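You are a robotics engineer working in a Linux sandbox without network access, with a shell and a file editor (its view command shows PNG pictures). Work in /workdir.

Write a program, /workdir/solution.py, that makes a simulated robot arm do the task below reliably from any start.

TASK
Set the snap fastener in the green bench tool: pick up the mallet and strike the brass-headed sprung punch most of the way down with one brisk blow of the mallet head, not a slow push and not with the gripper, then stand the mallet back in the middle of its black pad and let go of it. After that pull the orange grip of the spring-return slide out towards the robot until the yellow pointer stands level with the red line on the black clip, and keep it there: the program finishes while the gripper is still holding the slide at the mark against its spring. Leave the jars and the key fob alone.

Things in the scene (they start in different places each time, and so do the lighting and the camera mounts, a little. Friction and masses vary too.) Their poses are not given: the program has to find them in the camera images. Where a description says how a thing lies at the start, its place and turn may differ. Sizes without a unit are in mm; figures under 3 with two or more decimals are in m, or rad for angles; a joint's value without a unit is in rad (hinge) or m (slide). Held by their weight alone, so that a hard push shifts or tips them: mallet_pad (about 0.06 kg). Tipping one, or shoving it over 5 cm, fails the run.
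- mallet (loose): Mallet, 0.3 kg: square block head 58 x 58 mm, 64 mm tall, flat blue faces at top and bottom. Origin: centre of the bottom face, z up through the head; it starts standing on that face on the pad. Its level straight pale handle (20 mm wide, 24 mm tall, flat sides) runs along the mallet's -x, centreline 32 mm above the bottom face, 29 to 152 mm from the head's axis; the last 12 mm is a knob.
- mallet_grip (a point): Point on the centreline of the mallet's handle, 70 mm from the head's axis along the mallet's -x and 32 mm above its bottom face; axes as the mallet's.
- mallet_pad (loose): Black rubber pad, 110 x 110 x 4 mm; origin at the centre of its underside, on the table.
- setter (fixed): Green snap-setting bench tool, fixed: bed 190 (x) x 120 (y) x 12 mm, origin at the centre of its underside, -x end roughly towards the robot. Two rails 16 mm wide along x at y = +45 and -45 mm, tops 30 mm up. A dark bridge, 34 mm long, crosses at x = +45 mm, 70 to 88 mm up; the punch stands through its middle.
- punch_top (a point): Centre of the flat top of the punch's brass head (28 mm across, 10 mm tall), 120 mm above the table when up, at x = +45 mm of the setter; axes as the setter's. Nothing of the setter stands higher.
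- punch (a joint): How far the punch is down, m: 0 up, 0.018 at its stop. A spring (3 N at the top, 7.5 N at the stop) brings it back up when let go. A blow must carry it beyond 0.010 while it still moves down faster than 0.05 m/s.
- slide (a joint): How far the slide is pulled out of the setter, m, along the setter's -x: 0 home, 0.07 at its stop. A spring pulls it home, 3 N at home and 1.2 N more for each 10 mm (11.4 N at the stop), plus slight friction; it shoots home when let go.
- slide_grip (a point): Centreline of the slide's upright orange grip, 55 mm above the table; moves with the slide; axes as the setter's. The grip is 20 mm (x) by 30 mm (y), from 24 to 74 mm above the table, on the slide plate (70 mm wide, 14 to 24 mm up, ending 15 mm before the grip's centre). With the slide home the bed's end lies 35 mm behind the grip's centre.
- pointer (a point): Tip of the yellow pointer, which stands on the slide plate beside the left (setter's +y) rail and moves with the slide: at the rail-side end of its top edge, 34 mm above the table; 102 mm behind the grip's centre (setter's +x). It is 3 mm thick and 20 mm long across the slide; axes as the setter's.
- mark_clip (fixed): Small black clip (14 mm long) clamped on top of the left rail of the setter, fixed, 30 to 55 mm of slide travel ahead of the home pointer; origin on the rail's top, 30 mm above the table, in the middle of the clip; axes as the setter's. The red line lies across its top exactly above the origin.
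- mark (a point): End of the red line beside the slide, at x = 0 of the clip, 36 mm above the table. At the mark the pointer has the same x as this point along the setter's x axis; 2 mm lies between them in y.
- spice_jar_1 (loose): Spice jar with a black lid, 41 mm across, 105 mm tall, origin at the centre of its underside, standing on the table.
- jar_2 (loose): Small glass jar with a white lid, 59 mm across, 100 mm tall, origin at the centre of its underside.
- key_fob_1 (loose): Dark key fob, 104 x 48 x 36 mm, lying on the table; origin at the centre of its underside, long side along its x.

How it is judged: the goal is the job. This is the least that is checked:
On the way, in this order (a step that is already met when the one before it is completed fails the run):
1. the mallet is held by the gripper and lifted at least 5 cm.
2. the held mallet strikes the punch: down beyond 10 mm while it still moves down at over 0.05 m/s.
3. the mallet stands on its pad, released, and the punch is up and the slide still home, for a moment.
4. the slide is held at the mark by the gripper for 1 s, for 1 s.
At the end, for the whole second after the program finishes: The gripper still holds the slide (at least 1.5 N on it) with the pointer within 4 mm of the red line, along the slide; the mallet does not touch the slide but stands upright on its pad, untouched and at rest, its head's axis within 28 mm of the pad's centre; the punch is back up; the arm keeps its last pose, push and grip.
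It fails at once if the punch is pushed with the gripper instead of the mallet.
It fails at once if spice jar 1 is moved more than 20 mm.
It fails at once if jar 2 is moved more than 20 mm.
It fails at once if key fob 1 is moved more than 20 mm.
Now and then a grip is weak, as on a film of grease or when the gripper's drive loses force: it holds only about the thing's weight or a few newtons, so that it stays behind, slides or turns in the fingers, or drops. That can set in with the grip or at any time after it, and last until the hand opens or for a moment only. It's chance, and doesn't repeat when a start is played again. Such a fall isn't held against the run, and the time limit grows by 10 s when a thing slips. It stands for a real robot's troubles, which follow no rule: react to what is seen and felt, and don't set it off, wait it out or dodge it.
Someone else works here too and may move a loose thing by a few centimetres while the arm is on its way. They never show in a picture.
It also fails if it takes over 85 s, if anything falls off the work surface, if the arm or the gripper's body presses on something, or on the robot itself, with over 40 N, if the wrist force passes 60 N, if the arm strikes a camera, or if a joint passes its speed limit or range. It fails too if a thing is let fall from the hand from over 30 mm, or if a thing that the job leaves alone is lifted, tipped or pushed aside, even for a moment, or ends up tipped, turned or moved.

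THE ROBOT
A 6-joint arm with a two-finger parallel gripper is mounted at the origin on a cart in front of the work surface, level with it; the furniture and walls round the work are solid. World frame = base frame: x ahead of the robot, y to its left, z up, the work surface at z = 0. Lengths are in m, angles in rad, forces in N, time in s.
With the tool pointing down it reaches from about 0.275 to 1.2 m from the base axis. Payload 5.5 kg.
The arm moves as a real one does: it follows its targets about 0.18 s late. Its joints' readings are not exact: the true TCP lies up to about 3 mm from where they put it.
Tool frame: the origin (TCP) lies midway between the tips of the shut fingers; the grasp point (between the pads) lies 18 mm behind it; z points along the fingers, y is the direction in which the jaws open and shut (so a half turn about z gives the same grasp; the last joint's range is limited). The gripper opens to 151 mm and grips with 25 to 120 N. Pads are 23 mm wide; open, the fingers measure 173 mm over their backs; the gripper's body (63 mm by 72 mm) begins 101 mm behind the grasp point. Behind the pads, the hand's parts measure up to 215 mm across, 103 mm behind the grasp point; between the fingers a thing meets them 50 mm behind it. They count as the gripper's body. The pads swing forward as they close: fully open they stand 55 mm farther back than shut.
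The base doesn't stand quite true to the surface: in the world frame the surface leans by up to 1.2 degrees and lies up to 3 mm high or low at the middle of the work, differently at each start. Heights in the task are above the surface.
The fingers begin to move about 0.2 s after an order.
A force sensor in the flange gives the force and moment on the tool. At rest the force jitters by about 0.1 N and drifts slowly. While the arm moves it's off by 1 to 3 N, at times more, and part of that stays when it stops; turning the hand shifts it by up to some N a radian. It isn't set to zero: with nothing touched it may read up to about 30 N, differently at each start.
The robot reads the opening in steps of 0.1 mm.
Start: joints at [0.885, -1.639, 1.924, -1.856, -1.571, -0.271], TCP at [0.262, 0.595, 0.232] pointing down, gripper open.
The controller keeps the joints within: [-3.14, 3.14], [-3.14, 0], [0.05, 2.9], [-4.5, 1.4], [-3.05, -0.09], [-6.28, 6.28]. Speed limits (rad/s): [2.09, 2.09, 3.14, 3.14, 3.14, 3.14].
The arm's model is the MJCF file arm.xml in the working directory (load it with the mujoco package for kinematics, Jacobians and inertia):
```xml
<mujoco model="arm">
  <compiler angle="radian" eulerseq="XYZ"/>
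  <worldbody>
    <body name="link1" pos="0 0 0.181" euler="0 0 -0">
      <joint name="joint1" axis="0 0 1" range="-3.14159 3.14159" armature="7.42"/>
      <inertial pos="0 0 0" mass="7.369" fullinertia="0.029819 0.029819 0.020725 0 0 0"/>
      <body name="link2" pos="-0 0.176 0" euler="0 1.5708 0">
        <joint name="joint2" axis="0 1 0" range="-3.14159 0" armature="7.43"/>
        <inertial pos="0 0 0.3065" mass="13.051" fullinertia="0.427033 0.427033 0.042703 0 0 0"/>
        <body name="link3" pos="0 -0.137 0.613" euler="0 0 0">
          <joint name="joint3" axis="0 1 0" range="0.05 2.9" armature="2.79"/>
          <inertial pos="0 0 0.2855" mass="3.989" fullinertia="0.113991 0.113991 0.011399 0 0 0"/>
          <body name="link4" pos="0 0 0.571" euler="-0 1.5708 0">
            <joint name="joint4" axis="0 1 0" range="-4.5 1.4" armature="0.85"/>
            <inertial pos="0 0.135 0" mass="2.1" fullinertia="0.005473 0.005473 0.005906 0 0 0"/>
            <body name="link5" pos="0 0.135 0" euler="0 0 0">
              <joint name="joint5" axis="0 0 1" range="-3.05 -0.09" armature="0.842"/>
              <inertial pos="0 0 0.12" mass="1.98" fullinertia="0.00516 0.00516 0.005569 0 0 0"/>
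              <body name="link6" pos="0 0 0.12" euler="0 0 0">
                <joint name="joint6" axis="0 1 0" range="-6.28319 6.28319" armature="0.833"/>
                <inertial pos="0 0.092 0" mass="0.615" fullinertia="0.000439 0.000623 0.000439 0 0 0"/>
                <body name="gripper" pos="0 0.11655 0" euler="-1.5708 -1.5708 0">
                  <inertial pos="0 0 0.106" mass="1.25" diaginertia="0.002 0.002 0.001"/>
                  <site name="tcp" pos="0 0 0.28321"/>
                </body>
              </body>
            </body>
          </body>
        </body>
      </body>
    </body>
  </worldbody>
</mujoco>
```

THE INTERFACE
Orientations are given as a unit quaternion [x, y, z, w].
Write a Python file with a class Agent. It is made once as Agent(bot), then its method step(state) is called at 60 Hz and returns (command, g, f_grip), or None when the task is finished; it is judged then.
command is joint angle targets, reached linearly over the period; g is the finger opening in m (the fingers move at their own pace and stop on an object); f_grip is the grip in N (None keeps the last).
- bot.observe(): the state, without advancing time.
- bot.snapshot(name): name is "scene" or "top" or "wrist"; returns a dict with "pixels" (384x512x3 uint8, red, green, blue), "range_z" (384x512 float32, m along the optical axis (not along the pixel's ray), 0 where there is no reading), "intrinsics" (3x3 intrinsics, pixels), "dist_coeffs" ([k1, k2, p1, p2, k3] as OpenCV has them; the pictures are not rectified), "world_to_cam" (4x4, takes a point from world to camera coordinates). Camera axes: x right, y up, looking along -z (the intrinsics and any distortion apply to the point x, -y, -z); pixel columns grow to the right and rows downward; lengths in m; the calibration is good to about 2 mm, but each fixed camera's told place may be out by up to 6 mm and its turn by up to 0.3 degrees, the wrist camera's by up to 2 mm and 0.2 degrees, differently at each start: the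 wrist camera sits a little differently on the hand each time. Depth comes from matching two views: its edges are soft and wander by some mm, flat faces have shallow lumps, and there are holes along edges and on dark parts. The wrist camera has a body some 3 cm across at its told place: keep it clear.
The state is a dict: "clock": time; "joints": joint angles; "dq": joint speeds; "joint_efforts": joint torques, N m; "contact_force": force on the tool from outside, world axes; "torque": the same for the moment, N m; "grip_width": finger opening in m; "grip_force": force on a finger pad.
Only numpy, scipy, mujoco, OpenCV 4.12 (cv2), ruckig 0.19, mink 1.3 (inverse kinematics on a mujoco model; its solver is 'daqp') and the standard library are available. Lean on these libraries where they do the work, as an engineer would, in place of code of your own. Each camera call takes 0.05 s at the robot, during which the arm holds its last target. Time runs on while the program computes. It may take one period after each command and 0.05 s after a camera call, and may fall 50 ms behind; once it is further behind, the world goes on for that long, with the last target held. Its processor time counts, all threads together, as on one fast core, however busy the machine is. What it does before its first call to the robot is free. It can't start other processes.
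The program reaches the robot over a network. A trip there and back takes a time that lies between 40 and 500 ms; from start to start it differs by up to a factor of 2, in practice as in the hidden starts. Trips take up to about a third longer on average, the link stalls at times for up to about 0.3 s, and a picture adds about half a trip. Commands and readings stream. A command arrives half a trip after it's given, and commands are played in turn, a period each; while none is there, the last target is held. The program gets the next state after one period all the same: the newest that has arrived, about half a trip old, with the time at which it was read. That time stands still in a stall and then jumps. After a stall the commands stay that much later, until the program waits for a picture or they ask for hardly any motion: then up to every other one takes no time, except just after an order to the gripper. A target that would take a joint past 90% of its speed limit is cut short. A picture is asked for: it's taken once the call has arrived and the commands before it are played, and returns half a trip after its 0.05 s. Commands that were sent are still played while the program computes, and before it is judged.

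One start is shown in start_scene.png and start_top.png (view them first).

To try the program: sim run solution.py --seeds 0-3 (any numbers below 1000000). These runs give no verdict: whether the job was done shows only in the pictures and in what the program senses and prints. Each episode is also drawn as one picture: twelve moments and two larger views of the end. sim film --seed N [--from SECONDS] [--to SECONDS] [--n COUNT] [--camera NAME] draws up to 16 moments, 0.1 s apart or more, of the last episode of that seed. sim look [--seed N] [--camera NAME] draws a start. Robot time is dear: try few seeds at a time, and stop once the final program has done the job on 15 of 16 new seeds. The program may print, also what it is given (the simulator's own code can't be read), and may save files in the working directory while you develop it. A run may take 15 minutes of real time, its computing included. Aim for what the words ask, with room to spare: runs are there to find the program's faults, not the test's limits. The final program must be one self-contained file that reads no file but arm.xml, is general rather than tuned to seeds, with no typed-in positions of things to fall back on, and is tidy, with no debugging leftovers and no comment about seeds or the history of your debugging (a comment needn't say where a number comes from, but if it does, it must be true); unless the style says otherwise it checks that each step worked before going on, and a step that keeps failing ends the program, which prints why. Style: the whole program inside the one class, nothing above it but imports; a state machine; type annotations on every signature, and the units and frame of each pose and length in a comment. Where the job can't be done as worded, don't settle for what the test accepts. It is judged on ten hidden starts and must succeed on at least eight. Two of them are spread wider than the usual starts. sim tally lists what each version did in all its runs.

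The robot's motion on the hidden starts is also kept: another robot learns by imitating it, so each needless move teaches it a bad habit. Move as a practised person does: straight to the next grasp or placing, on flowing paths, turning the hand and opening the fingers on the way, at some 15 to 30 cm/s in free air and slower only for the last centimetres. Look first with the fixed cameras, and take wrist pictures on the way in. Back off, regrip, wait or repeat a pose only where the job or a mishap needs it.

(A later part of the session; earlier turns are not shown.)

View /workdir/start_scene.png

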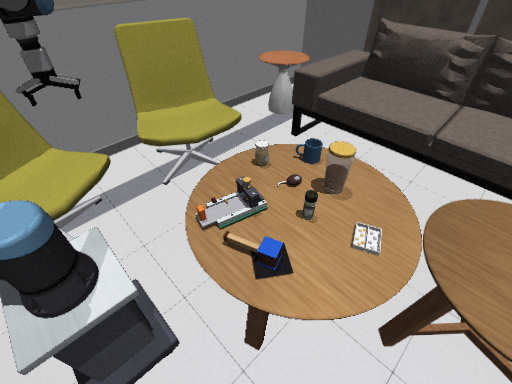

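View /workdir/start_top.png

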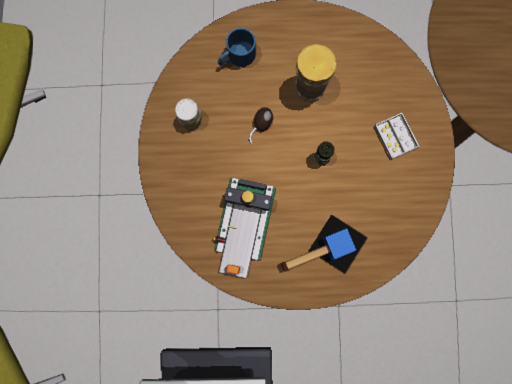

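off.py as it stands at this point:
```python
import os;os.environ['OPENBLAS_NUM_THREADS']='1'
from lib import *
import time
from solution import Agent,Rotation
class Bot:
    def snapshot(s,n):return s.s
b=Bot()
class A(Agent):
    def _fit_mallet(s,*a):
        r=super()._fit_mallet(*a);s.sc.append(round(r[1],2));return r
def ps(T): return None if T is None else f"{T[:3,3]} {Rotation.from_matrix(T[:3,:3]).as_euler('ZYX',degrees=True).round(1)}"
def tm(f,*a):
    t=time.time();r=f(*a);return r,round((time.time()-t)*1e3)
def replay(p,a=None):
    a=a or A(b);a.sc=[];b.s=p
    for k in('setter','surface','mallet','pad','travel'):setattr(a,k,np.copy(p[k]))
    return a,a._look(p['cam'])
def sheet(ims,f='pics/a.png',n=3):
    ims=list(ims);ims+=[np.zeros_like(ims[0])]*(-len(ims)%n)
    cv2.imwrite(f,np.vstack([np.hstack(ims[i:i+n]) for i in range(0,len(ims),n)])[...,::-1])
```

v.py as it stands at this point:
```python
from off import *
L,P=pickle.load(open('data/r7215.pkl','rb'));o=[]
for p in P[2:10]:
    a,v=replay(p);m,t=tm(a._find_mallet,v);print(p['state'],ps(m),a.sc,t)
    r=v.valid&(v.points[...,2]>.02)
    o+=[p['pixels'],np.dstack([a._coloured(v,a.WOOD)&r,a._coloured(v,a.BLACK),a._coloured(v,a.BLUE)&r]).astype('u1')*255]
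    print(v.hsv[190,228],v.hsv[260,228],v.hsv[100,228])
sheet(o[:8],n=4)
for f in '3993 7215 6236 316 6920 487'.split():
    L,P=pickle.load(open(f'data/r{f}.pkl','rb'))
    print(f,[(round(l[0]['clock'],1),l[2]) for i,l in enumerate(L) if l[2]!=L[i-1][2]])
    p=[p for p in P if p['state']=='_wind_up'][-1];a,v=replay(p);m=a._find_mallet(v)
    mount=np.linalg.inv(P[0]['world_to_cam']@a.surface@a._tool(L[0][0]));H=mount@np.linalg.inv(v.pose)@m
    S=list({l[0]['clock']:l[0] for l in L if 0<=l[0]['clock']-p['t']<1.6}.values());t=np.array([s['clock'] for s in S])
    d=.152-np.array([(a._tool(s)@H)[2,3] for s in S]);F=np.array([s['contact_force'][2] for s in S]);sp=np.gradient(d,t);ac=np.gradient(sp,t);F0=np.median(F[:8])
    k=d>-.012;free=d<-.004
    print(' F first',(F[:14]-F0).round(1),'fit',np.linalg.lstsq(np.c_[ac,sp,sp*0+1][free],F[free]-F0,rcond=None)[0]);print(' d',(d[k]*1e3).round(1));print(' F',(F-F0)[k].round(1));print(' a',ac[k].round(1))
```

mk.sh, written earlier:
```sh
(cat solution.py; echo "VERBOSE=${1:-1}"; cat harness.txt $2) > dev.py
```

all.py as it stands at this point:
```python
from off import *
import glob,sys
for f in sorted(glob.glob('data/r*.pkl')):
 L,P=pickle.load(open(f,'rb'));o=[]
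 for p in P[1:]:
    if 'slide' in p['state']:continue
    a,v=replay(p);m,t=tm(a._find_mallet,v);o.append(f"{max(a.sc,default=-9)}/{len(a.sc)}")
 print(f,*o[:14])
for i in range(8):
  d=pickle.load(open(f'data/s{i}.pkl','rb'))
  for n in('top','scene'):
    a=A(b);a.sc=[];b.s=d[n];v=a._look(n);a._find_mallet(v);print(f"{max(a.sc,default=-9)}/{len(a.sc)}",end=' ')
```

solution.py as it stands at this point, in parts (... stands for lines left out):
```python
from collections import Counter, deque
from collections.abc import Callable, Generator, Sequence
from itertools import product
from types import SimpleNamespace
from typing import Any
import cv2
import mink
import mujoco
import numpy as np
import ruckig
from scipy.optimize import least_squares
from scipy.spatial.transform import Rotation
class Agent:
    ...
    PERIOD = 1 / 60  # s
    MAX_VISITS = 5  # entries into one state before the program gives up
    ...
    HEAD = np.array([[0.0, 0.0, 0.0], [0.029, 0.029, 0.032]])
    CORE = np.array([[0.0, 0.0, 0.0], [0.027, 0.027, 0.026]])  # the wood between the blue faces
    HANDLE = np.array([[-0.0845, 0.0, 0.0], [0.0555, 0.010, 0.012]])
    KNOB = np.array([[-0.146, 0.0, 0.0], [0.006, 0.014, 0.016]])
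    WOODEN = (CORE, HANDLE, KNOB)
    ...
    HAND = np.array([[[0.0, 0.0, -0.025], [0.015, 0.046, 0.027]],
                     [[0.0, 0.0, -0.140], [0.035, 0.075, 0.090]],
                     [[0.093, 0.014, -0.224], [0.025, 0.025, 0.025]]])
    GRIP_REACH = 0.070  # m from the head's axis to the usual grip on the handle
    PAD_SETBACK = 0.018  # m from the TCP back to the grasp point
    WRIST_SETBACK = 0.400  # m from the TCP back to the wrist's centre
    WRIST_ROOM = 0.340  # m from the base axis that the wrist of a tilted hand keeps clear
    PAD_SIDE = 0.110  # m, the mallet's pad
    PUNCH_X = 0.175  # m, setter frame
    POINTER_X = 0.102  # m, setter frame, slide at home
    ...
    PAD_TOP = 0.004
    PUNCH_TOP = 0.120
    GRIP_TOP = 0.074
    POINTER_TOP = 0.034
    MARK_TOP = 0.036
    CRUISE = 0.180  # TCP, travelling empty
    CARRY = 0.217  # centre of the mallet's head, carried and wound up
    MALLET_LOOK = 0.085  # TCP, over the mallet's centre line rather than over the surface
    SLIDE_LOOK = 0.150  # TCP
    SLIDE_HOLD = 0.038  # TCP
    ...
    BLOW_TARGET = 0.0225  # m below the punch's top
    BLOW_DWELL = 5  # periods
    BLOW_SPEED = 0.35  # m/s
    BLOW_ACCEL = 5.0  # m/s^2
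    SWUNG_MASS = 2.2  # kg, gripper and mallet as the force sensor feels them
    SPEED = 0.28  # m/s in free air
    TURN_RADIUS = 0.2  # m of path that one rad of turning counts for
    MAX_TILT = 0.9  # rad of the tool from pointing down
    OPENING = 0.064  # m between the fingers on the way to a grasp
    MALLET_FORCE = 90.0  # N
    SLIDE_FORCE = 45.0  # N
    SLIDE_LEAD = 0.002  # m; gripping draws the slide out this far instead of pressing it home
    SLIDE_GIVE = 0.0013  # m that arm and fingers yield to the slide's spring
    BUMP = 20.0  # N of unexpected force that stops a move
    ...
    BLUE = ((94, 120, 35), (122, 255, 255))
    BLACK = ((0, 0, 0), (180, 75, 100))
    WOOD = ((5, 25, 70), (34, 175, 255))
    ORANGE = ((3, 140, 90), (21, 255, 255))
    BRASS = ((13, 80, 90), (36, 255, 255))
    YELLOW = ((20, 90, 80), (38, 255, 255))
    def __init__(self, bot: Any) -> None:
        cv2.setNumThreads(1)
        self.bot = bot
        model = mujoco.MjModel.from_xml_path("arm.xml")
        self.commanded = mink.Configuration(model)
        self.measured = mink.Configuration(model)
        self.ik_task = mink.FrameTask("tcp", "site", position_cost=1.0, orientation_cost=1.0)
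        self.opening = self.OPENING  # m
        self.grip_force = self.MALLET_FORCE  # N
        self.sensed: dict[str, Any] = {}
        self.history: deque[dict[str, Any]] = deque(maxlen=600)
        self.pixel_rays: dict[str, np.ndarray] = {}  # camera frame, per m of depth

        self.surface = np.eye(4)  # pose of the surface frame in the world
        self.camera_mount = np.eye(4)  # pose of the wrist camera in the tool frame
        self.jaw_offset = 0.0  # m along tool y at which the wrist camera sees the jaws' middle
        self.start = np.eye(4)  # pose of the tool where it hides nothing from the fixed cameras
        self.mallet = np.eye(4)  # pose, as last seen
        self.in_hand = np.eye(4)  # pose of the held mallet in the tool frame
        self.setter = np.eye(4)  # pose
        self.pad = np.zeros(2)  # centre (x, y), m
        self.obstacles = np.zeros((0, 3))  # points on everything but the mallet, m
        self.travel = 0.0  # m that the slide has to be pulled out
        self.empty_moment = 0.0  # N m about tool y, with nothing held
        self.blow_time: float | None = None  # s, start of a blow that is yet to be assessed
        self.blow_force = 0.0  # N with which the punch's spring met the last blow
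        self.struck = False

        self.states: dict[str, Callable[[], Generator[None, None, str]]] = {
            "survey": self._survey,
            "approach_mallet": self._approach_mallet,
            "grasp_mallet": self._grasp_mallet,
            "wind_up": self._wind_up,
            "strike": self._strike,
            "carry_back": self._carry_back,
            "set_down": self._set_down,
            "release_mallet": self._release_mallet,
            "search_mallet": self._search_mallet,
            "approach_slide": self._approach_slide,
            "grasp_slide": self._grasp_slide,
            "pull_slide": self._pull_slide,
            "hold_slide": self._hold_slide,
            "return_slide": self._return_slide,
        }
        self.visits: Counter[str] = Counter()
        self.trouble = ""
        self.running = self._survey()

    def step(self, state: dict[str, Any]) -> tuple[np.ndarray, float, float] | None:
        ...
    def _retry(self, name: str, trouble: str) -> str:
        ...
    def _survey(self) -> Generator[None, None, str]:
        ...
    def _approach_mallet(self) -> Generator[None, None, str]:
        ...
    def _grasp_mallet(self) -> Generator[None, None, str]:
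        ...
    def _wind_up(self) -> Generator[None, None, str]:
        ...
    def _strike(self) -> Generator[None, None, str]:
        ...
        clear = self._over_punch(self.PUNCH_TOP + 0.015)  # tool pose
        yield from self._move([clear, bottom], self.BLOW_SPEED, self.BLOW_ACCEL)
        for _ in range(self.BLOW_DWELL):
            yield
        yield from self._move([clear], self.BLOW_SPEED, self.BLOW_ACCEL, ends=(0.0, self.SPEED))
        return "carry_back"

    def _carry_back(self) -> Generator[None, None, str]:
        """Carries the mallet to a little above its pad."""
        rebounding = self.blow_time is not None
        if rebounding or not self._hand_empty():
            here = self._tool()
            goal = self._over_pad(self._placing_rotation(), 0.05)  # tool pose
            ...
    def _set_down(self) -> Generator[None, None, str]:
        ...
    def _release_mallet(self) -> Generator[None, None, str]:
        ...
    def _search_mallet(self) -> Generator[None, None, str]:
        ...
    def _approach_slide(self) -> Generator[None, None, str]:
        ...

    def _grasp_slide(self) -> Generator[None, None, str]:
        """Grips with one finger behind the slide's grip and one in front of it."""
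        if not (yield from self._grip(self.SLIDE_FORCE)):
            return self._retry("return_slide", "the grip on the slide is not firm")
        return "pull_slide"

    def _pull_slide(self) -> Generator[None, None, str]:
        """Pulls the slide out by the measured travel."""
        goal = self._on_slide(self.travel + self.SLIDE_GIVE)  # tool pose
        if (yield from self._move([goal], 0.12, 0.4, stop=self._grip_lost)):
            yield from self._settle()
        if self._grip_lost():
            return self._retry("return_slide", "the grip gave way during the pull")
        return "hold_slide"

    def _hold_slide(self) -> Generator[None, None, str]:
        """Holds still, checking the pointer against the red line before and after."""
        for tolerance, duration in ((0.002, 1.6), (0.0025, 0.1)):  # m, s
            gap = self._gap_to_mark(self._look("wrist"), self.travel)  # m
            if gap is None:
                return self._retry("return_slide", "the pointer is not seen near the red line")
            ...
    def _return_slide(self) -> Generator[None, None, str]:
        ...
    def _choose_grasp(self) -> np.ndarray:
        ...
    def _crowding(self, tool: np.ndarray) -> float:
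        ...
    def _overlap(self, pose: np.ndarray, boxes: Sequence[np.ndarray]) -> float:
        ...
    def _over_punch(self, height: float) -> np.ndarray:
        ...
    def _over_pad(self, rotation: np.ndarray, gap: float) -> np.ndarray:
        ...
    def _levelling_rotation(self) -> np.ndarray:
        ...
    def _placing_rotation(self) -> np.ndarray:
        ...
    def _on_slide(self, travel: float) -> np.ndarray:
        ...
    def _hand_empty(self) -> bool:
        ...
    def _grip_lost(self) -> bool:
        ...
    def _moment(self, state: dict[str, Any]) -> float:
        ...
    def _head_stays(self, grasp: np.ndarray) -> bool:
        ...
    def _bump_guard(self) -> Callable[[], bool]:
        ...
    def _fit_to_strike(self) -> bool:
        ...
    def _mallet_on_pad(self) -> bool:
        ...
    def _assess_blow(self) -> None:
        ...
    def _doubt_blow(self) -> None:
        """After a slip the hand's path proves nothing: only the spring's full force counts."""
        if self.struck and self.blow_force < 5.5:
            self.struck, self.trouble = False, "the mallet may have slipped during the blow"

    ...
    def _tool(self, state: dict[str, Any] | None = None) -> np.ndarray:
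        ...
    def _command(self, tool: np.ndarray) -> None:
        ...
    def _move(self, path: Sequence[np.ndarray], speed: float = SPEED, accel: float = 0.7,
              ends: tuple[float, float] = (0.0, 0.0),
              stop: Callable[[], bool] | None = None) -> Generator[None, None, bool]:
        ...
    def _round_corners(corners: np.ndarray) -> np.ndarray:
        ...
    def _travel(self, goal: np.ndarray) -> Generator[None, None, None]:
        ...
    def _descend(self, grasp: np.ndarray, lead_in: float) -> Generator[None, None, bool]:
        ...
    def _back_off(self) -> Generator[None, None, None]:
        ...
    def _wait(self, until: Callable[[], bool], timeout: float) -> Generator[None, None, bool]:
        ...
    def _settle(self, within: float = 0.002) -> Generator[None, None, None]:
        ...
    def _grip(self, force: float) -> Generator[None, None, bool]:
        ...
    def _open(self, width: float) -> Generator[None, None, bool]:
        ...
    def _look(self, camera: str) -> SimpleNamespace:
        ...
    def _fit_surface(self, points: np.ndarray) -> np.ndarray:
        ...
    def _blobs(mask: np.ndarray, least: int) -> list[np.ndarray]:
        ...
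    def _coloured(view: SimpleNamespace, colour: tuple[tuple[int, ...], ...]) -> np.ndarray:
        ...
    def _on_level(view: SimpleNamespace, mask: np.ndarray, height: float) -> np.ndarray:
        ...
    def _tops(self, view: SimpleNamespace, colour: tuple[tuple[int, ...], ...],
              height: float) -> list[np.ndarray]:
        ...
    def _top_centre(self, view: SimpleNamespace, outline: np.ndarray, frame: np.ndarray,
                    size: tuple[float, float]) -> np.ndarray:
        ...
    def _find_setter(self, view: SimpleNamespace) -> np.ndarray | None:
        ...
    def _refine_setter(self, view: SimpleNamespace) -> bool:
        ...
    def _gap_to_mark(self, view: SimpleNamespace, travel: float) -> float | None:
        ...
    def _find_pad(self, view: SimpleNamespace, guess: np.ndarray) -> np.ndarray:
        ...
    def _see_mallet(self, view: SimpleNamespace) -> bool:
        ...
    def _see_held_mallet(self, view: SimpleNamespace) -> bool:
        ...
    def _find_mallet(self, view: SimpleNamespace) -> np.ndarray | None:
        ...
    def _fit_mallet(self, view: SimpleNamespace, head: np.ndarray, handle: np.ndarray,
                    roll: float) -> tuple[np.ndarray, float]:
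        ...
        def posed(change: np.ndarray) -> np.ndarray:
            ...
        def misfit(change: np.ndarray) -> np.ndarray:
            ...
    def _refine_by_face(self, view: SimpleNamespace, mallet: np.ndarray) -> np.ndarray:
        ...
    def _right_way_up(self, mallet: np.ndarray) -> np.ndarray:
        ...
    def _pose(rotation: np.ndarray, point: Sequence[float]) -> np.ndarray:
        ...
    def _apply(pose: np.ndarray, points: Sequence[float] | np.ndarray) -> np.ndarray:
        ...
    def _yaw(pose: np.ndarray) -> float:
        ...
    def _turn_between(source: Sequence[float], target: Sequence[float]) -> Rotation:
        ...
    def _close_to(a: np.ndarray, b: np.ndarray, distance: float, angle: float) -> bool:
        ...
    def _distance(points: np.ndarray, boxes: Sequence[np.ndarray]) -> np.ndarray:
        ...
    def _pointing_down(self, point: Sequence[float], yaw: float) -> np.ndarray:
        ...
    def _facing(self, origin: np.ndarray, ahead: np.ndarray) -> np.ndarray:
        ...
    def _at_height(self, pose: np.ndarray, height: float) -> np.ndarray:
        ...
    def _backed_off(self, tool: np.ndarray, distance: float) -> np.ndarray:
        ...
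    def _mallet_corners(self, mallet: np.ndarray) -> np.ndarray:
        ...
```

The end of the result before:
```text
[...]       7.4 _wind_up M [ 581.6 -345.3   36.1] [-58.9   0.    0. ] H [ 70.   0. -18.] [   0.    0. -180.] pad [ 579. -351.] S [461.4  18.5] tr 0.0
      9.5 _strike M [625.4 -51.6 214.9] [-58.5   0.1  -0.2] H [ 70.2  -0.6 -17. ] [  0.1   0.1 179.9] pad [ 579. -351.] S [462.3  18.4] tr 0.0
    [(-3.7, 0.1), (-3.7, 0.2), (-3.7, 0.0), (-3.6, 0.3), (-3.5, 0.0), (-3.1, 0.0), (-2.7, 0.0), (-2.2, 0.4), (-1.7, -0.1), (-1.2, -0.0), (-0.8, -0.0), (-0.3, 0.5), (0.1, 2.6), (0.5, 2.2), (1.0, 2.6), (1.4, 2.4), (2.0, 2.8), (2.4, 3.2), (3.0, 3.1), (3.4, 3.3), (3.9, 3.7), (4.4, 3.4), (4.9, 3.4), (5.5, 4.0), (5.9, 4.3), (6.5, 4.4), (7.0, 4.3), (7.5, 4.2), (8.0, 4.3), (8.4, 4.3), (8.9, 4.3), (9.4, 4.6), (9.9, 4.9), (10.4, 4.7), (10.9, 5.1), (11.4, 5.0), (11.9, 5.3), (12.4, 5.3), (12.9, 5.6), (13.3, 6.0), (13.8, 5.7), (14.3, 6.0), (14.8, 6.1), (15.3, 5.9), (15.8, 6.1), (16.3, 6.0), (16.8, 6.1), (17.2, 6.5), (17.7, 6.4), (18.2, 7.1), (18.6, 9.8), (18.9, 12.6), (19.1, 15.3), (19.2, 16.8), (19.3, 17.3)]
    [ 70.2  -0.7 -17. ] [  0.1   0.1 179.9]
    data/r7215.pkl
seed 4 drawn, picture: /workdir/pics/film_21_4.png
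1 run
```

```bash
cd /workdir; sed -i 's/self.blow_force < 5.5/self.blow_force < 5.3/' solution.py; sh mk.sh 0; sim run dev.py --seeds 9-16 | grep -v drawn
```

```text
seed 9: ran (20.8 s, 0.2 s of it while the program computed)
  peaks (forces smoothed over 0.04 s; joint_speed as a share of its limit): {'wrist_N': 17.31, 'joint_speed': 0.33}
  printed:
    Blow: 15.8 mm deep, 0.10 m/s past 11 mm, 5.8 N: good.
    Holding the slide 0.7 mm from the mark.
    data/r9286.pkl
seed 10: ran (22.05 s, 0.21 s of it while the program computed)
  peaks (forces smoothed over 0.04 s; joint_speed as a share of its limit): {'wrist_N': 14.49, 'joint_speed': 0.32}
  printed:
    Blow: 15.9 mm deep, 0.10 m/s past 11 mm, 6.6 N: good.
    Holding the slide 0.5 mm from the mark.
    data/r8600.pkl
seed 11: ran (21.38 s, 0.2 s of it while the program computed)
  peaks (forces smoothed over 0.04 s; joint_speed as a share of its limit): {'wrist_N': 16.03, 'joint_speed': 0.43}
  printed:
    Blow: 15.7 mm deep, 0.11 m/s past 11 mm, 5.3 N: good.
    Holding the slide 0.0 mm from the mark.
    data/r7298.pkl
seed 12: ran (25.84 s, 0.21 s of it while the program computed)
  peaks (forces smoothed over 0.04 s; joint_speed as a share of its limit): {'wrist_N': 18.32, 'joint_speed': 0.35}
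  printed:
    Blow: 15.7 mm deep, 0.10 m/s past 11 mm, 5.8 N: good.
    Holding the slide 1.3 mm from the mark.
    data/r1724.pkl
seed 13: ran (24.14 s, 0.18 s of it while the program computed)
  peaks (forces smoothed over 0.04 s; joint_speed as a share of its limit): {'wrist_N': 13.26, 'joint_speed': 0.28}
  printed:
    Blow: 17.0 mm deep, 0.12 m/s past 11 mm, 5.4 N: good.
    Holding the slide 0.7 mm from the mark.
    data/r5935.pkl
seed 14: ran (23.06 s, 0.2 s of it while the program computed)
  peaks (forces smoothed over 0.04 s; joint_speed as a share of its limit): {'wrist_N': 15.5, 'joint_speed': 0.29}
  printed:
    Blow: 15.1 mm deep, 0.10 m/s past 11 mm, 6.3 N: good.
    Holding the slide 1.0 mm from the mark.
    data/r8348.pkl
seed 15: ran (23.33 s, 0.2 s of it while the program computed)
  peaks (forces smoothed over 0.04 s; joint_speed as a share of its limit): {'wrist_N': 18.06, 'joint_speed': 0.36}
  printed:
    Blow: 16.2 mm deep, 0.11 m/s past 11 mm, 6.5 N: good.
    Holding the slide 1.3 mm from the mark.
    data/r585.pkl
seed 16: ran (23.41 s, 0.23 s of it while the program computed)
  peaks (forces smoothed over 0.04 s; joint_speed as a share of its limit): {'wrist_N': 16.42, 'joint_speed': 0.3}
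  printed:
    Blow: 16.5 mm deep, 0.10 m/s past 11 mm, 5.4 N: good.
    Holding the slide 0.5 mm from the mark.
    data/r4184.pkl
8 run
```

```bash
cd /workdir; cat > v.py <<'E'
from off import *
import glob
for f in sorted(glob.glob('data/r*.pkl')):
 L,P=pickle.load(open(f,'rb'))
 if len(P)>12:continue
 print(f,'mallet',[round(1e3*np.linalg.norm(P[i+1]['mallet'][:2,3]-P[i]['mallet'][:2,3])) for i in(2,3)],'pad',[round(1e3*np.linalg.norm(P[i+1]['pad']-P[i]['pad'])) for i in range(2,len(P)-1)],'setter',[round(1e3*np.linalg.norm(P[i+1]['setter'][:2,3]-P[i]['setter'][:2,3])) for i in range(2,len(P)-1)],'end',(1e3*(P[-1]['mallet'][:2,3]-P[-1]['pad'])).round(),'travel',round(P[-1]['travel']*1e3),'minF',[round(min([l[0]['grip_force'] for l in L if l[2]==n],default=0)) for n in('_wind_up','_carry_back','_hold_slide')])
E
python v.py
cat > f_a.txt <<'E'
    PLAN={9286:('_wind_up',1.1,.5,.045),8600:('_wind_up',1.0,.35,.0215),7298:('_wind_up',0,9,.021),1724:('_carry_back',.4,.5,.045),5935:('_pull_slide',.7,.5,.06)}
    def fault(s,st,r):
        k=int(abs(s.bot.pics[1]['world_to_cam']).sum()*1e7)%10000;n,t,d,w=s.PLAN[k]
        if s.done_fault is False and s.cur.__name__==n and st['clock']-s.t0>=t: s.done_fault=st['clock'];print('FAULT',st['clock'],s.PLAN[k])
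        if s.done_fault and r[1]>0: s.done_fault=-99
        if s.done_fault and st['clock']-s.done_fault<d: return r[0],w,r[2]
        return r
    def _grip_lost(s):
        k=int(abs(s.bot.pics[1]['world_to_cam']).sum()*1e7)%10000
        return s._hand_empty() if s.PLAN[k][3]<.03 else super()._grip_lost()
E
sh mk.sh 1 f_a.txt; sim run dev.py --seeds 9-13 | sed 's/ S \[.*//'
```

```text
data/r1724.pkl mallet [6, 1] pad [8, 0, 0, 0, 0, 0, 0] setter [8, 0, 3, 0, 0, 4, 0] end [-1.  1.] travel 45 minF [90, 91, 45]
data/r316.pkl mallet [2, 0] pad [2, 0, 0, 0, 0, 0, 0] setter [2, 0, 0, 0, 0, 1, 0] end [-1.  1.] travel 29 minF [90, 91, 45]
data/r3993.pkl mallet [5, 1] pad [2, 0, 0, 0, 0, 0, 0, 0, 0] setter [2, 0, 0, 0, 5, 0, 0, 3, 0] end [-0.  0.] travel 52 minF [90, 91, 45]
data/r4184.pkl mallet [8, 0] pad [3, 0, 0, 0, 0, 0, 0] setter [3, 0, 0, 0, 0, 3, 0] end [-1. -0.] travel 39 minF [90, 91, 45]
data/r4207.pkl mallet [4, 0] pad [9, 0, 0, 0, 0, 0, 0, 0] setter [0, 0, 12, 0, 0, 3, 0, 0] end [-1.  0.] travel 50 minF [90, 91, 45]
data/r487.pkl mallet [4, 1] pad [2, 0, 0, 0, 0, 0, 0] setter [2, 0, 4, 0, 0, 3, 0] end [-1.  1.] travel 32 minF [90, 91, 45]
data/r585.pkl mallet [5, 1] pad [7, 0, 0, 0, 0, 0, 0] setter [7, 0, 4, 0, 0, 4, 0] end [-0.  0.] travel 40 minF [90, 91, 45]
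data/r5935.pkl mallet [10, 2] pad [7, 0, 0, 0, 0, 0, 0] setter [7, 0, 4, 0, 0, 4, 0] end [-0.  0.] travel 53 minF [79, 97, 45]
data/r6236.pkl mallet [3, 1] pad [6, 0, 0, 0, 0, 0, 0] setter [6, 0, 1, 0, 0, 4, 0] end [-0.  0.] travel 53 minF [90, 91, 45]
data/r6920.pkl mallet [3, 1] pad [4, 0, 0, 0, 0, 0, 0] setter [4, 0, 4, 0, 0, 3, 0] end [-1.  1.] travel 47 minF [90, 91, 45]
data/r7215.pkl mallet [12, 3] pad [9, 0, 0] setter [9, 0, 1] end [ 46. 299.] travel 0 minF [90, 0, 0]
data/r7298.pkl mallet [6, 1] pad [6, 0, 0, 0, 0, 0, 0] setter [6, 0, 2, 0, 0, 3, 0] end [-0.  1.] travel 50 minF [90, 91, 45]
data/r8020.pkl mallet [11, 1] pad [7, 0, 0, 0, 0, 0, 0] setter [0, 0, 5, 0, 0, 1, 0] end [-0.  1.] travel 39 minF [90, 91, 45]
data/r8348.pkl mallet [5, 1] pad [8, 0, 0, 0, 0, 0, 0] setter [8, 0, 6, 0, 0, 3, 0] end [-0.  1.] travel 39 minF [90, 91, 45]
data/r8600.pkl mallet [5, 1] pad [4, 0, 0, 0, 0, 0, 0] setter [4, 0, 3, 0, 0, 3, 0] end [-1.  0.] travel 42 minF [90, 91, 45]
data/r9286.pkl mallet [10, 3] pad [10, 0, 0, 0, 0, 0, 0] setter [10, 0, 1, 0, 0, 3, 0] end [-1.  1.] travel 37 minF [90, 91, 45]
seed 9: ran (41.21 s, 1.35 s of it while the program computed)
  peaks (forces smoothed over 0.04 s; joint_speed as a share of its limit): {'wrist_N': 18.49, 'joint_speed': 0.61}
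  printed:
      0.0 _approach_mallet M [ 421.8 -279.3   33.3] [-79.   -2.1   4. ] H [0. 0. 0.] [0. 0. 0.] pad [ 420. -283.]
      4.5 _grasp_mallet M [ 412.8 -282.5   36.1] [-78.9   0.    0. ] H [ 70.   0. -18.] [   0.    0. -180.] pad [ 414. -291.]
      6.8 _wind_up M [ 414.6 -279.4   36.1] [-80.4   0.    0. ] H [ 70.   0. -18.] [   0.    0. -180.] pad [ 414. -291.]
    7.1 s: the grip gave way on the way to the punch; next: carry_back
      7.1 _carry_back M [ 411.6 -281.3   36. ] [-78.7  -0.3  -0. ] H [ 68.8   0.9 -10. ] [ -0.3   0.3 180. ] pad [ 414. -291.]
    8.1 s: the mallet has dropped; next: search_mallet
      8.1 _search_mallet M [ 413.6 -290.2   89.1] [-78.7  -0.   -0. ] H [ 68.8   0.9 -10. ] [ -0.3   0.3 180. ] pad [ 414. -291.]
      9.0 _approach_mallet M [ 412.  -282.1   36.1] [-79.1   0.    0. ] H [ 68.8   0.9 -10. ] [ -0.3   0.3 180. ] pad [ 414. -291.]
      9.9 _grasp_mallet M [ 412.4 -282.8   36. ] [-78.1   0.    0. ] H [ 70.   0. -18.] [   0.    0. -180.] pad [ 414. -291.]
      12.1 _wind_up M [ 413.8 -280.3   36.1] [-79.3   0.    0. ] H [ 70.   0. -18.] [   0.    0. -180.] pad [ 414. -291.]
    FAULT 13.2583 ('_wind_up', 1.1, 0.5, 0.045)
    13.8 s: the grip gave way on the way to the punch; next: carry_back
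      13.8 _carry_back M [ 576.5 -139.    92.7] [-75.8 -11.6 -36.1] H [ 41.6   0.3 105.6] [ -2.3  11.8 144. ] pad [ 414. -291.]
    15.1 s: the mallet has dropped; next: search_mallet
      15.1 _search_mallet M [ 581.9 -137.9  193.4] [-76.4 -10.7 -32.8] H [ 41.6   0.3 105.6] [ -2.3  11.8 144. ] pad [ 414. -291.]
      15.5 _approach_mallet M [512.6  15.2  27.1] [179.1  -0.2  -2.6] H [ 41.6   0.3 105.6] [ -2.3  11.8 144. ] pad [ 414. -291.]
      17.7 _grasp_mallet M [513.6  16.5  29.2] [178.   -0.2 -90.2] H [-0. -0. 16.] [ 90.  -0. 135.] pad [ 414. -291.]
    20.8 s: the mallet has moved; next: approach_mallet
      20.8 _approach_mallet M [512.5  14.2  26. ] [-179.8    0.     0. ] H [-0. -0. 16.] [ 90.  -0. 135.] pad [ 414. -291.]
      22.8 _grasp_mallet M [513.7  17.5  26.5] [179.2   0.    0. ] H [ 70.   0. -18.] [   0.    0. -180.] pad [ 414. -291.]
      25.2 _wind_up M [514.4  17.8  26.3] [179.6   0.    0. ] H [ 70.   0. -18.] [   0.    0. -180.] pad [ 414. -291.]
      26.9 _strike M [ 619.7 -127.   216.1] [179.1   0.7   0.2] H [ 70.    0.1 -16.9] [   0.1   -0.6 -179.9] pad [ 414. -291.]
      27.8 _carry_back M [ 619.7 -127.   216.1] [179.1   0.7   0.2] H [ 70.    0.1 -16.9] [   0.1   -0.6 -179.9] pad [ 414. -291.]
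    Blow: 16.3 mm deep, 0.10 m/s past 11 mm, 3.7 N: good.
      29.4 _set_down M [ 414.1 -290.6   95.3] [179.2   0.2  -0.1] H [ 70.1  -0.  -16.8] [ -0.   -0.8 180. ] pad [ 414. -291.]
      30.7 _release_mallet M [ 414.1 -290.6   95.3] [179.2   0.2  -0.1] H [ 70.1  -0.  -16.8] [ -0.   -0.8 180. ] pad [ 414. -291.]
      31.1 _approach_mallet M [ 413.4 -288.9   32.9] [178.7  -0.  -89.8] H [ 0. -0. 16.] [-90.   0. 135.] pad [ 414. -291.]
      33.3 _grasp_mallet M [ 410.9 -286.1   29.8] [178.7   0.    0. ] H [ 70.   0. -18.] [   0.    0. -180.] pad [ 414. -291.]
      37.0 _carry_back M [ 413.5 -288.    30.3] [178.8   0.    0. ] H [ 70.   0. -18.] [   0.    0. -180.] pad [ 414. -291.]
      37.7 _set_down M [ 414.8 -290.2   80.6] [179.3   0.6   0.5] H [ 68.   -0.9 -17.5] [  -0.6   -0.5 -179.5] pad [ 414. -289.]
      39.0 _release_mallet M [ 414.8 -290.2   80.6] [179.3   0.6   0.5] H [ 68.   -0.9 -17.5] [  -0.6   -0.5 -179.5] pad [ 414. -289.]
    Giving up at grasp_mallet: the mallet does not stand in the middle of its pad.
    data/r9286.pkl
seed 10: ran (41.65 s, 0.57 s of it while the program computed)
  peaks (forces smoothed over 0.04 s; joint_speed as a share of its limit): {'wrist_N': 14.51, 'joint_speed': 0.35}
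  printed:
      0.0 _approach_mallet M [ 633.8 -333.3   36.2] [-62.3   3.2 -12.9] H [0. 0. 0.] [0. 0. 0.] pad [ 630. -335.]
      4.8 _grasp_mallet M [ 635.1 -338.1   35.8] [-60.8   0.    0. ] H [ 70.   0. -18.] [   0.    0. -180.] pad [ 632. -339.]
      7.2 _wind_up M [ 634.6 -337.3   35.9] [-61.   0.   0.] H [ 70.   0. -18.] [   0.    0. -180.] pad [ 632. -339.]
    FAULT 8.1667 ('_wind_up', 1.0, 0.35, 0.0215)
    9.0 s: the grip gave way on the way to the punch; next: carry_back
    9.0 s: the mallet has dropped; next: search_mallet
      9.0 _search_mallet M [665.5 -96.8 215.7] [-60.8   0.1  -0. ] H [ 70.   0. -18.] [   0.    0. -180.] pad [ 632. -339.]
      9.6 _approach_mallet M [ 712.3 -293.4   33.3] [136.8   8.9  -0.1] H [ 70.   0. -18.] [   0.    0. -180.] pad [ 632. -339.]
      13.0 _grasp_mallet M [ 711.4 -301.8   35.3] [136.9   7.6   0.1] H [ 70.   0. -18.] [   0.    0. -180.] pad [ 630. -345.]
      15.4 _wind_up M [ 712.  -301.2   35.4] [136.5   7.6   0.2] H [ 70.   0. -18.] [   0.    0. -180.] pad [ 630. -345.]
    16.1 s: the grip gave way on the way to the punch; next: carry_back
      16.1 _carry_back M [ 708.6 -297.7  109.1] [136.7   9.8   0.2] H [ 70.5  -2.7 -12.2] [   0.2   -2.5 -179.9] pad [ 630. -345.]
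      17.9 _set_down M [ 630.2 -344.4   94.9] [136.7  -0.    0. ] H [ 70.4  -1.9 -12.1] [   0.2   -2.5 -179.9] pad [ 630. -345.]
      19.2 _release_mallet M [ 630.2 -344.4   94.9] [136.7  -0.    0. ] H [ 70.4  -1.9 -12.1] [   0.2   -2.5 -179.9] pad [ 630. -345.]
      19.6 _grasp_mallet M [ 629.6 -346.    35.9] [136.7   0.    0. ] H [ 70.   0. -18.] [   0.    0. -180.] pad [ 630. -345.]
      21.1 _wind_up M [ 629.5 -345.8   35.9] [137.   0.   0.] H [ 70.   0. -18.] [   0.    0. -180.] pad [ 630. -345.]
    21.8 s: the grip gave way on the way to the punch; next: carry_back
    21.8 s: the mallet has dropped; next: search_mallet
      21.8 _search_mallet M [ 631.1 -335.4  143.2] [136.7   0.    0. ] H [ 70.   0. -18.] [   0.    0. -180.] pad [ 630. -345.]
      22.8 _approach_mallet M [ 624.5 -359.8   35.8] [88.8  0.   0. ] H [ 70.   0. -18.] [   0.    0. -180.] pad [ 630. -345.]
      24.2 _grasp_mallet M [ 623.3 -355.5   35.8] [89.6  0.   0. ] H [ 70.   0. -18.] [   0.    0. -180.] pad [ 626. -345.]
      26.4 _wind_up M [ 623.9 -356.3   35.9] [89.5  0.   0. ] H [ 70.   0. -18.] [   0.    0. -180.] pad [ 626. -345.]
      28.3 _strike M [ 662.9 -105.7  213.1] [88.6 -0.2  0.2] H [ 69.9  -1.  -16.4] [   1.1    0.1 -179.9] pad [ 626. -345.]
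      29.1 _carry_back M [ 662.9 -105.7  213.1] [88.6 -0.2  0.2] H [ 69.9  -1.  -16.4] [   1.1    0.1 -179.9] pad [ 626. -345.]
    Blow: 16.2 mm deep, 0.11 m/s past 11 mm, 5.3 N: good.
      30.6 _set_down M [ 625.5 -344.5   96.5] [88.4  0.   0.1] H [ 69.7  -1.  -16.3] [   1.2    0.1 -179.8] pad [ 626. -345.]
      31.9 _release_mallet M [ 625.5 -344.5   96.5] [88.4  0.   0.1] H [ 69.7  -1.  -16.3] [   1.2    0.1 -179.8] pad [ 626. -345.]
      32.3 _approach_slide M [ 626.3 -345.4   35.9] [87.6  0.   0. ] H [ 69.7  -1.  -16.3] [   1.2    0.1 -179.8] pad [ 626. -345.]
      36.3 _grasp_slide M [ 626.3 -345.4   35.9] [87.6  0.   0. ] H [ 69.7  -1.  -16.3] [   1.2    0.1 -179.8] pad [ 626. -345.]
      37.0 _pull_slide M [ 626.3 -345.4   35.9] [87.6  0.   0. ] H [ 69.7  -1.  -16.3] [   1.2    0.1 -179.8] pad [ 626. -345.]
      38.0 _hold_slide M [ 626.3 -345.4   35.9] [87.6  0.   0. ] H [ 69.7  -1.  -16.3] [   1.2    0.1 -179.8] pad [ 626. -345.]
    Holding the slide 0.8 mm from the mark.
    data/r8600.pkl
seed 11: ran (27.25 s, 0.3 s of it while the program computed)
  peaks (forces smoothed over 0.04 s; joint_speed as a share of its limit): {'wrist_N': 17.16, 'joint_speed': 0.43}
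  printed:
      0.0 _approach_mallet M [ 479.1 -299.7   34.4] [-52.8  -4.3   5.2] H [0. 0. 0.] [0. 0. 0.] pad [ 477. -292.]
      4.5 _grasp_mallet M [ 483.3 -295.6   36.2] [-53.   0.   0.] H [ 70.   0. -18.] [   0.    0. -180.] pad [ 483. -294.]
      6.8 _wind_up M [ 484.  -297.    36.2] [-52.7   0.    0. ] H [ 70.   0. -18.] [   0.    0. -180.] pad [ 483. -294.]
    FAULT 6.825 ('_wind_up', 0, 9, 0.021)
    7.5 s: the grip gave way on the way to the punch; next: carry_back
      7.5 _carry_back M [ 483.4 -295.8   36.3] [-53.2  -0.2   0. ] H [71.4  5.5 66.1] [   0.1    0.2 -180. ] pad [ 483. -294.]
      8.3 _set_down M [ 482.9 -297.1   36.2] [-53.1  -0.3   0.2] H [ 74.3   9.1 110. ] [   0.1    0.4 -179.8] pad [ 483. -294.]
      9.2 _release_mallet M [ 482.9 -297.1   36.2] [-53.1  -0.3   0.2] H [ 74.3   9.1 110. ] [   0.1    0.4 -179.8] pad [ 483. -294.]
      9.6 _approach_mallet M [ 482.7 -296.9   36.3] [-53.2   0.    0. ] H [ 70.   0. -18.] [   0.    0. -180.] pad [ 483. -294.]
      10.4 _grasp_mallet M [ 482.9 -295.2   36.2] [-53.7   0.    0. ] H [ 70.   0. -18.] [   0.    0. -180.] pad [ 483. -294.]
      12.7 _wind_up M [ 483.7 -296.5   36.2] [-53.2   0.    0. ] H [ 70.   0. -18.] [   0.    0. -180.] pad [ 483. -294.]
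      14.3 _strike M [ 581.2 -136.9  214.4] [-53.9   0.2  -0.1] H [ 71.8   0.  -16.9] [  0.2  -0.  179.9] pad [ 483. -294.]
      15.2 _carry_back M [ 581.2 -136.9  214.4] [-53.9   0.2  -0.1] H [ 71.8   0.  -16.9] [  0.2  -0.  179.9] pad [ 483. -294.]
    Blow: 15.6 mm deep, 0.11 m/s past 11 mm, 5.0 N: good.
      16.6 _set_down M [ 482.9 -292.5   95. ] [-53.9  -0.    0. ] H [ 71.6  -0.  -16.8] [  0.1  -0.1 180. ] pad [ 483. -294.]
      17.9 _release_mallet M [ 482.9 -292.5   95. ] [-53.9  -0.    0. ] H [ 71.6  -0.  -16.8] [  0.1  -0.1 180. ] pad [ 483. -294.]
      18.3 _approach_slide M [ 482.7 -293.2   36.2] [-53.9   0.    0. ] H [ 71.6  -0.  -16.8] [  0.1  -0.1 180. ] pad [ 483. -294.]
      21.8 _grasp_slide M [ 482.7 -293.2   36.2] [-53.9   0.    0. ] H [ 71.6  -0.  -16.8] [  0.1  -0.1 180. ] pad [ 483. -294.]
      22.4 _pull_slide M [ 482.7 -293.2   36.2] [-53.9   0.    0. ] H [ 71.6  -0.  -16.8] [  0.1  -0.1 180. ] pad [ 483. -294.]
      23.6 _hold_slide M [ 482.7 -293.2   36.2] [-53.9   0.    0. ] H [ 71.6  -0.  -16.8] [  0.1  -0.1 180. ] pad [ 483. -294.]
    Holding the slide 0.5 mm from the mark.
    data/r7298.pkl
seed 12: ran (32.2 s, 0.33 s of it while the program computed)
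  peaks (forces smoothed over 0.04 s; joint_speed as a share of its limit): {'wrist_N': 18.26, 'joint_speed': 0.35}
  printed:
      0.0 _approach_mallet M [ 498.9 -457.    36.1] [-57.5  -0.7   5.3] H [0. 0. 0.] [0. 0. 0.] pad [ 509. -451.]
      5.2 _grasp_mallet M [ 503.7 -460.8   36.1] [-54.6   0.    0. ] H [ 70.   0. -18.] [   0.    0. -180.] pad [ 511. -461.]
      7.8 _wind_up M [ 503.7 -460.1   36.1] [-54.7   0.    0. ] H [ 70.   0. -18.] [   0.    0. -180.] pad [ 511. -461.]
    8.1 s: the grip gave way on the way to the punch; next: carry_back
      8.1 _carry_back M [ 504.1 -459.9   36.1] [-54.8  -0.2  -0.1] H [69.8 -0.9 -9.8] [  0.2   0.2 180. ] pad [ 511. -461.]
    FAULT 8.5083 ('_carry_back', 0.4, 0.5, 0.045)
      9.1 _set_down M [ 504.  -460.1   36.1] [-54.8  -0.3  -0.1] H [66.   2.8 41.6] [  0.2   0.4 179.9] pad [ 511. -459.]
      10.2 _release_mallet M [ 504.  -460.1   36.1] [-54.8  -0.3  -0.1] H [66.   2.8 41.6] [  0.2   0.4 179.9] pad [ 511. -459.]
      10.7 _approach_mallet M [ 504.3 -460.5   36.2] [-54.7   0.    0. ] H [ 70.   0. -18.] [   0.    0. -180.] pad [ 511. -459.]
      11.7 _grasp_mallet M [ 504.1 -460.8   36.1] [-54.8   0.    0. ] H [ 70.   0. -18.] [   0.    0. -180.] pad [ 511. -459.]
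      14.2 _wind_up M [ 504.1 -460.2   36.1] [-55.   0.   0.] H [ 70.   0. -18.] [   0.    0. -180.] pad [ 511. -459.]
      16.8 _strike M [686.3 -46.1 214.6] [-55.    0.2  -0. ] H [ 69.7  -0.7 -17. ] [   0.2    0.1 -180. ] pad [ 511. -459.]
      17.8 _carry_back M [686.3 -46.1 214.6] [-55.    0.2  -0. ] H [ 69.7  -0.7 -17. ] [   0.2    0.1 -180. ] pad [ 511. -459.]
    Blow: 15.7 mm deep, 0.10 m/s past 11 mm, 6.8 N: good.
      20.0 _set_down M [ 510.9 -457.8   96.2] [-55.   -0.1   0. ] H [ 69.9  -0.8 -16.9] [   0.2    0.  -180. ] pad [ 511. -459.]
      21.5 _release_mallet M [ 510.9 -457.8   96.2] [-55.   -0.1   0. ] H [ 69.9  -0.8 -16.9] [   0.2    0.  -180. ] pad [ 511. -459.]
      22.0 _approach_slide M [ 510.4 -458.3   36.1] [-55.1   0.    0. ] H [ 69.9  -0.8 -16.9] [   0.2    0.  -180. ] pad [ 511. -459.]
      26.4 _grasp_slide M [ 510.4 -458.3   36.1] [-55.1   0.    0. ] H [ 69.9  -0.8 -16.9] [   0.2    0.  -180. ] pad [ 511. -459.]
      27.1 _pull_slide M [ 510.4 -458.3   36.1] [-55.1   0.    0. ] H [ 69.9  -0.8 -16.9] [   0.2    0.  -180. ] pad [ 511. -459.]
      28.3 _hold_slide M [ 510.4 -458.3   36.1] [-55.1   0.    0. ] H [ 69.9  -0.8 -16.9] [   0.2    0.  -180. ] pad [ 511. -459.]
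    Holding the slide 0.2 mm from the mark.
    data/r1724.pkl
seed 13: ran (27.81 s, 0.19 s of it while the program computed)
  peaks (forces smoothed over 0.04 s; joint_speed as a share of its limit): {'wrist_N': 15.32, 'joint_speed': 0.28}
  printed:
      0.0 _approach_mallet M [ 586.6 -353.3   31.9] [-67.   -1.6   8.4] H [0. 0. 0.] [0. 0. 0.] pad [ 589. -353.]
      4.9 _grasp_mallet M [ 577.2 -354.9   36. ] [-68.9   0.    0. ] H [ 70.   0. -18.] [   0.    0. -180.] pad [ 585. -359.]
      7.4 _wind_up M [ 578.6 -355.6   36. ] [-67.4   0.    0. ] H [ 70.   0. -18.] [   0.    0. -180.] pad [ 585. -359.]
      9.7 _strike M [694.2  -1.6 212.5] [-68.5   0.1  -0.2] H [ 71.3  -0.4 -16.5] [ -0.4   0.  180. ] pad [ 585. -359.]
      10.6 _carry_back M [694.2  -1.6 212.5] [-68.5   0.1  -0.2] H [ 71.3  -0.4 -16.5] [ -0.4   0.  180. ] pad [ 585. -359.]
    Blow: 16.2 mm deep, 0.10 m/s past 11 mm, 5.3 N: good.
      12.6 _set_down M [ 584.1 -358.4   98.4] [-68.   -0.1  -0.1] H [ 71.6  -0.1 -16.5] [ -0.9   0.1 179.8] pad [ 585. -359.]
      14.0 _release_mallet M [ 584.1 -358.4   98.4] [-68.   -0.1  -0.1] H [ 71.6  -0.1 -16.5] [ -0.9   0.1 179.8] pad [ 585. -359.]
      14.5 _approach_slide M [ 584.5 -358.3   36. ] [-68.   0.   0.] H [ 71.6  -0.1 -16.5] [ -0.9   0.1 179.8] pad [ 585. -359.]
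      18.4 _grasp_slide M [ 584.5 -358.3   36. ] [-68.   0.   0.] H [ 71.6  -0.1 -16.5] [ -0.9   0.1 179.8] pad [ 585. -359.]
      19.1 _pull_slide M [ 584.5 -358.3   36. ] [-68.   0.   0.] H [ 71.6  -0.1 -16.5] [ -0.9   0.1 179.8] pad [ 585. -359.]
    FAULT 19.8667 ('_pull_slide', 0.7, 0.5, 0.06)
    20.3 s: the grip gave way during the pull; next: return_slide
      20.3 _return_slide M [ 584.5 -358.3   36. ] [-68.   0.   0.] H [ 71.6  -0.1 -16.5] [ -0.9   0.1 179.8] pad [ 585. -359.]
      21.8 _grasp_slide M [ 584.5 -358.3   36. ] [-68.   0.   0.] H [ 71.6  -0.1 -16.5] [ -0.9   0.1 179.8] pad [ 585. -359.]
      22.4 _pull_slide M [ 584.5 -358.3   36. ] [-68.   0.   0.] H [ 71.6  -0.1 -16.5] [ -0.9   0.1 179.8] pad [ 585. -359.]
      23.9 _hold_slide M [ 584.5 -358.3   36. ] [-68.   0.   0.] H [ 71.6  -0.1 -16.5] [ -0.9   0.1 179.8] pad [ 585. -359.]
    Holding the slide 1.6 mm from the mark.
    data/r5935.pkl
seed 9 drawn, picture: /workdir/pics/film_34_9.png
seed 10 drawn, picture: /workdir/pics/film_34_10.png
seed 11 drawn, picture: /workdir/pics/film_34_11.png
seed 12 drawn, picture: /workdir/pics/film_34_12.png
seed 13 drawn, picture: /workdir/pics/film_34_13.png
5 run
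```

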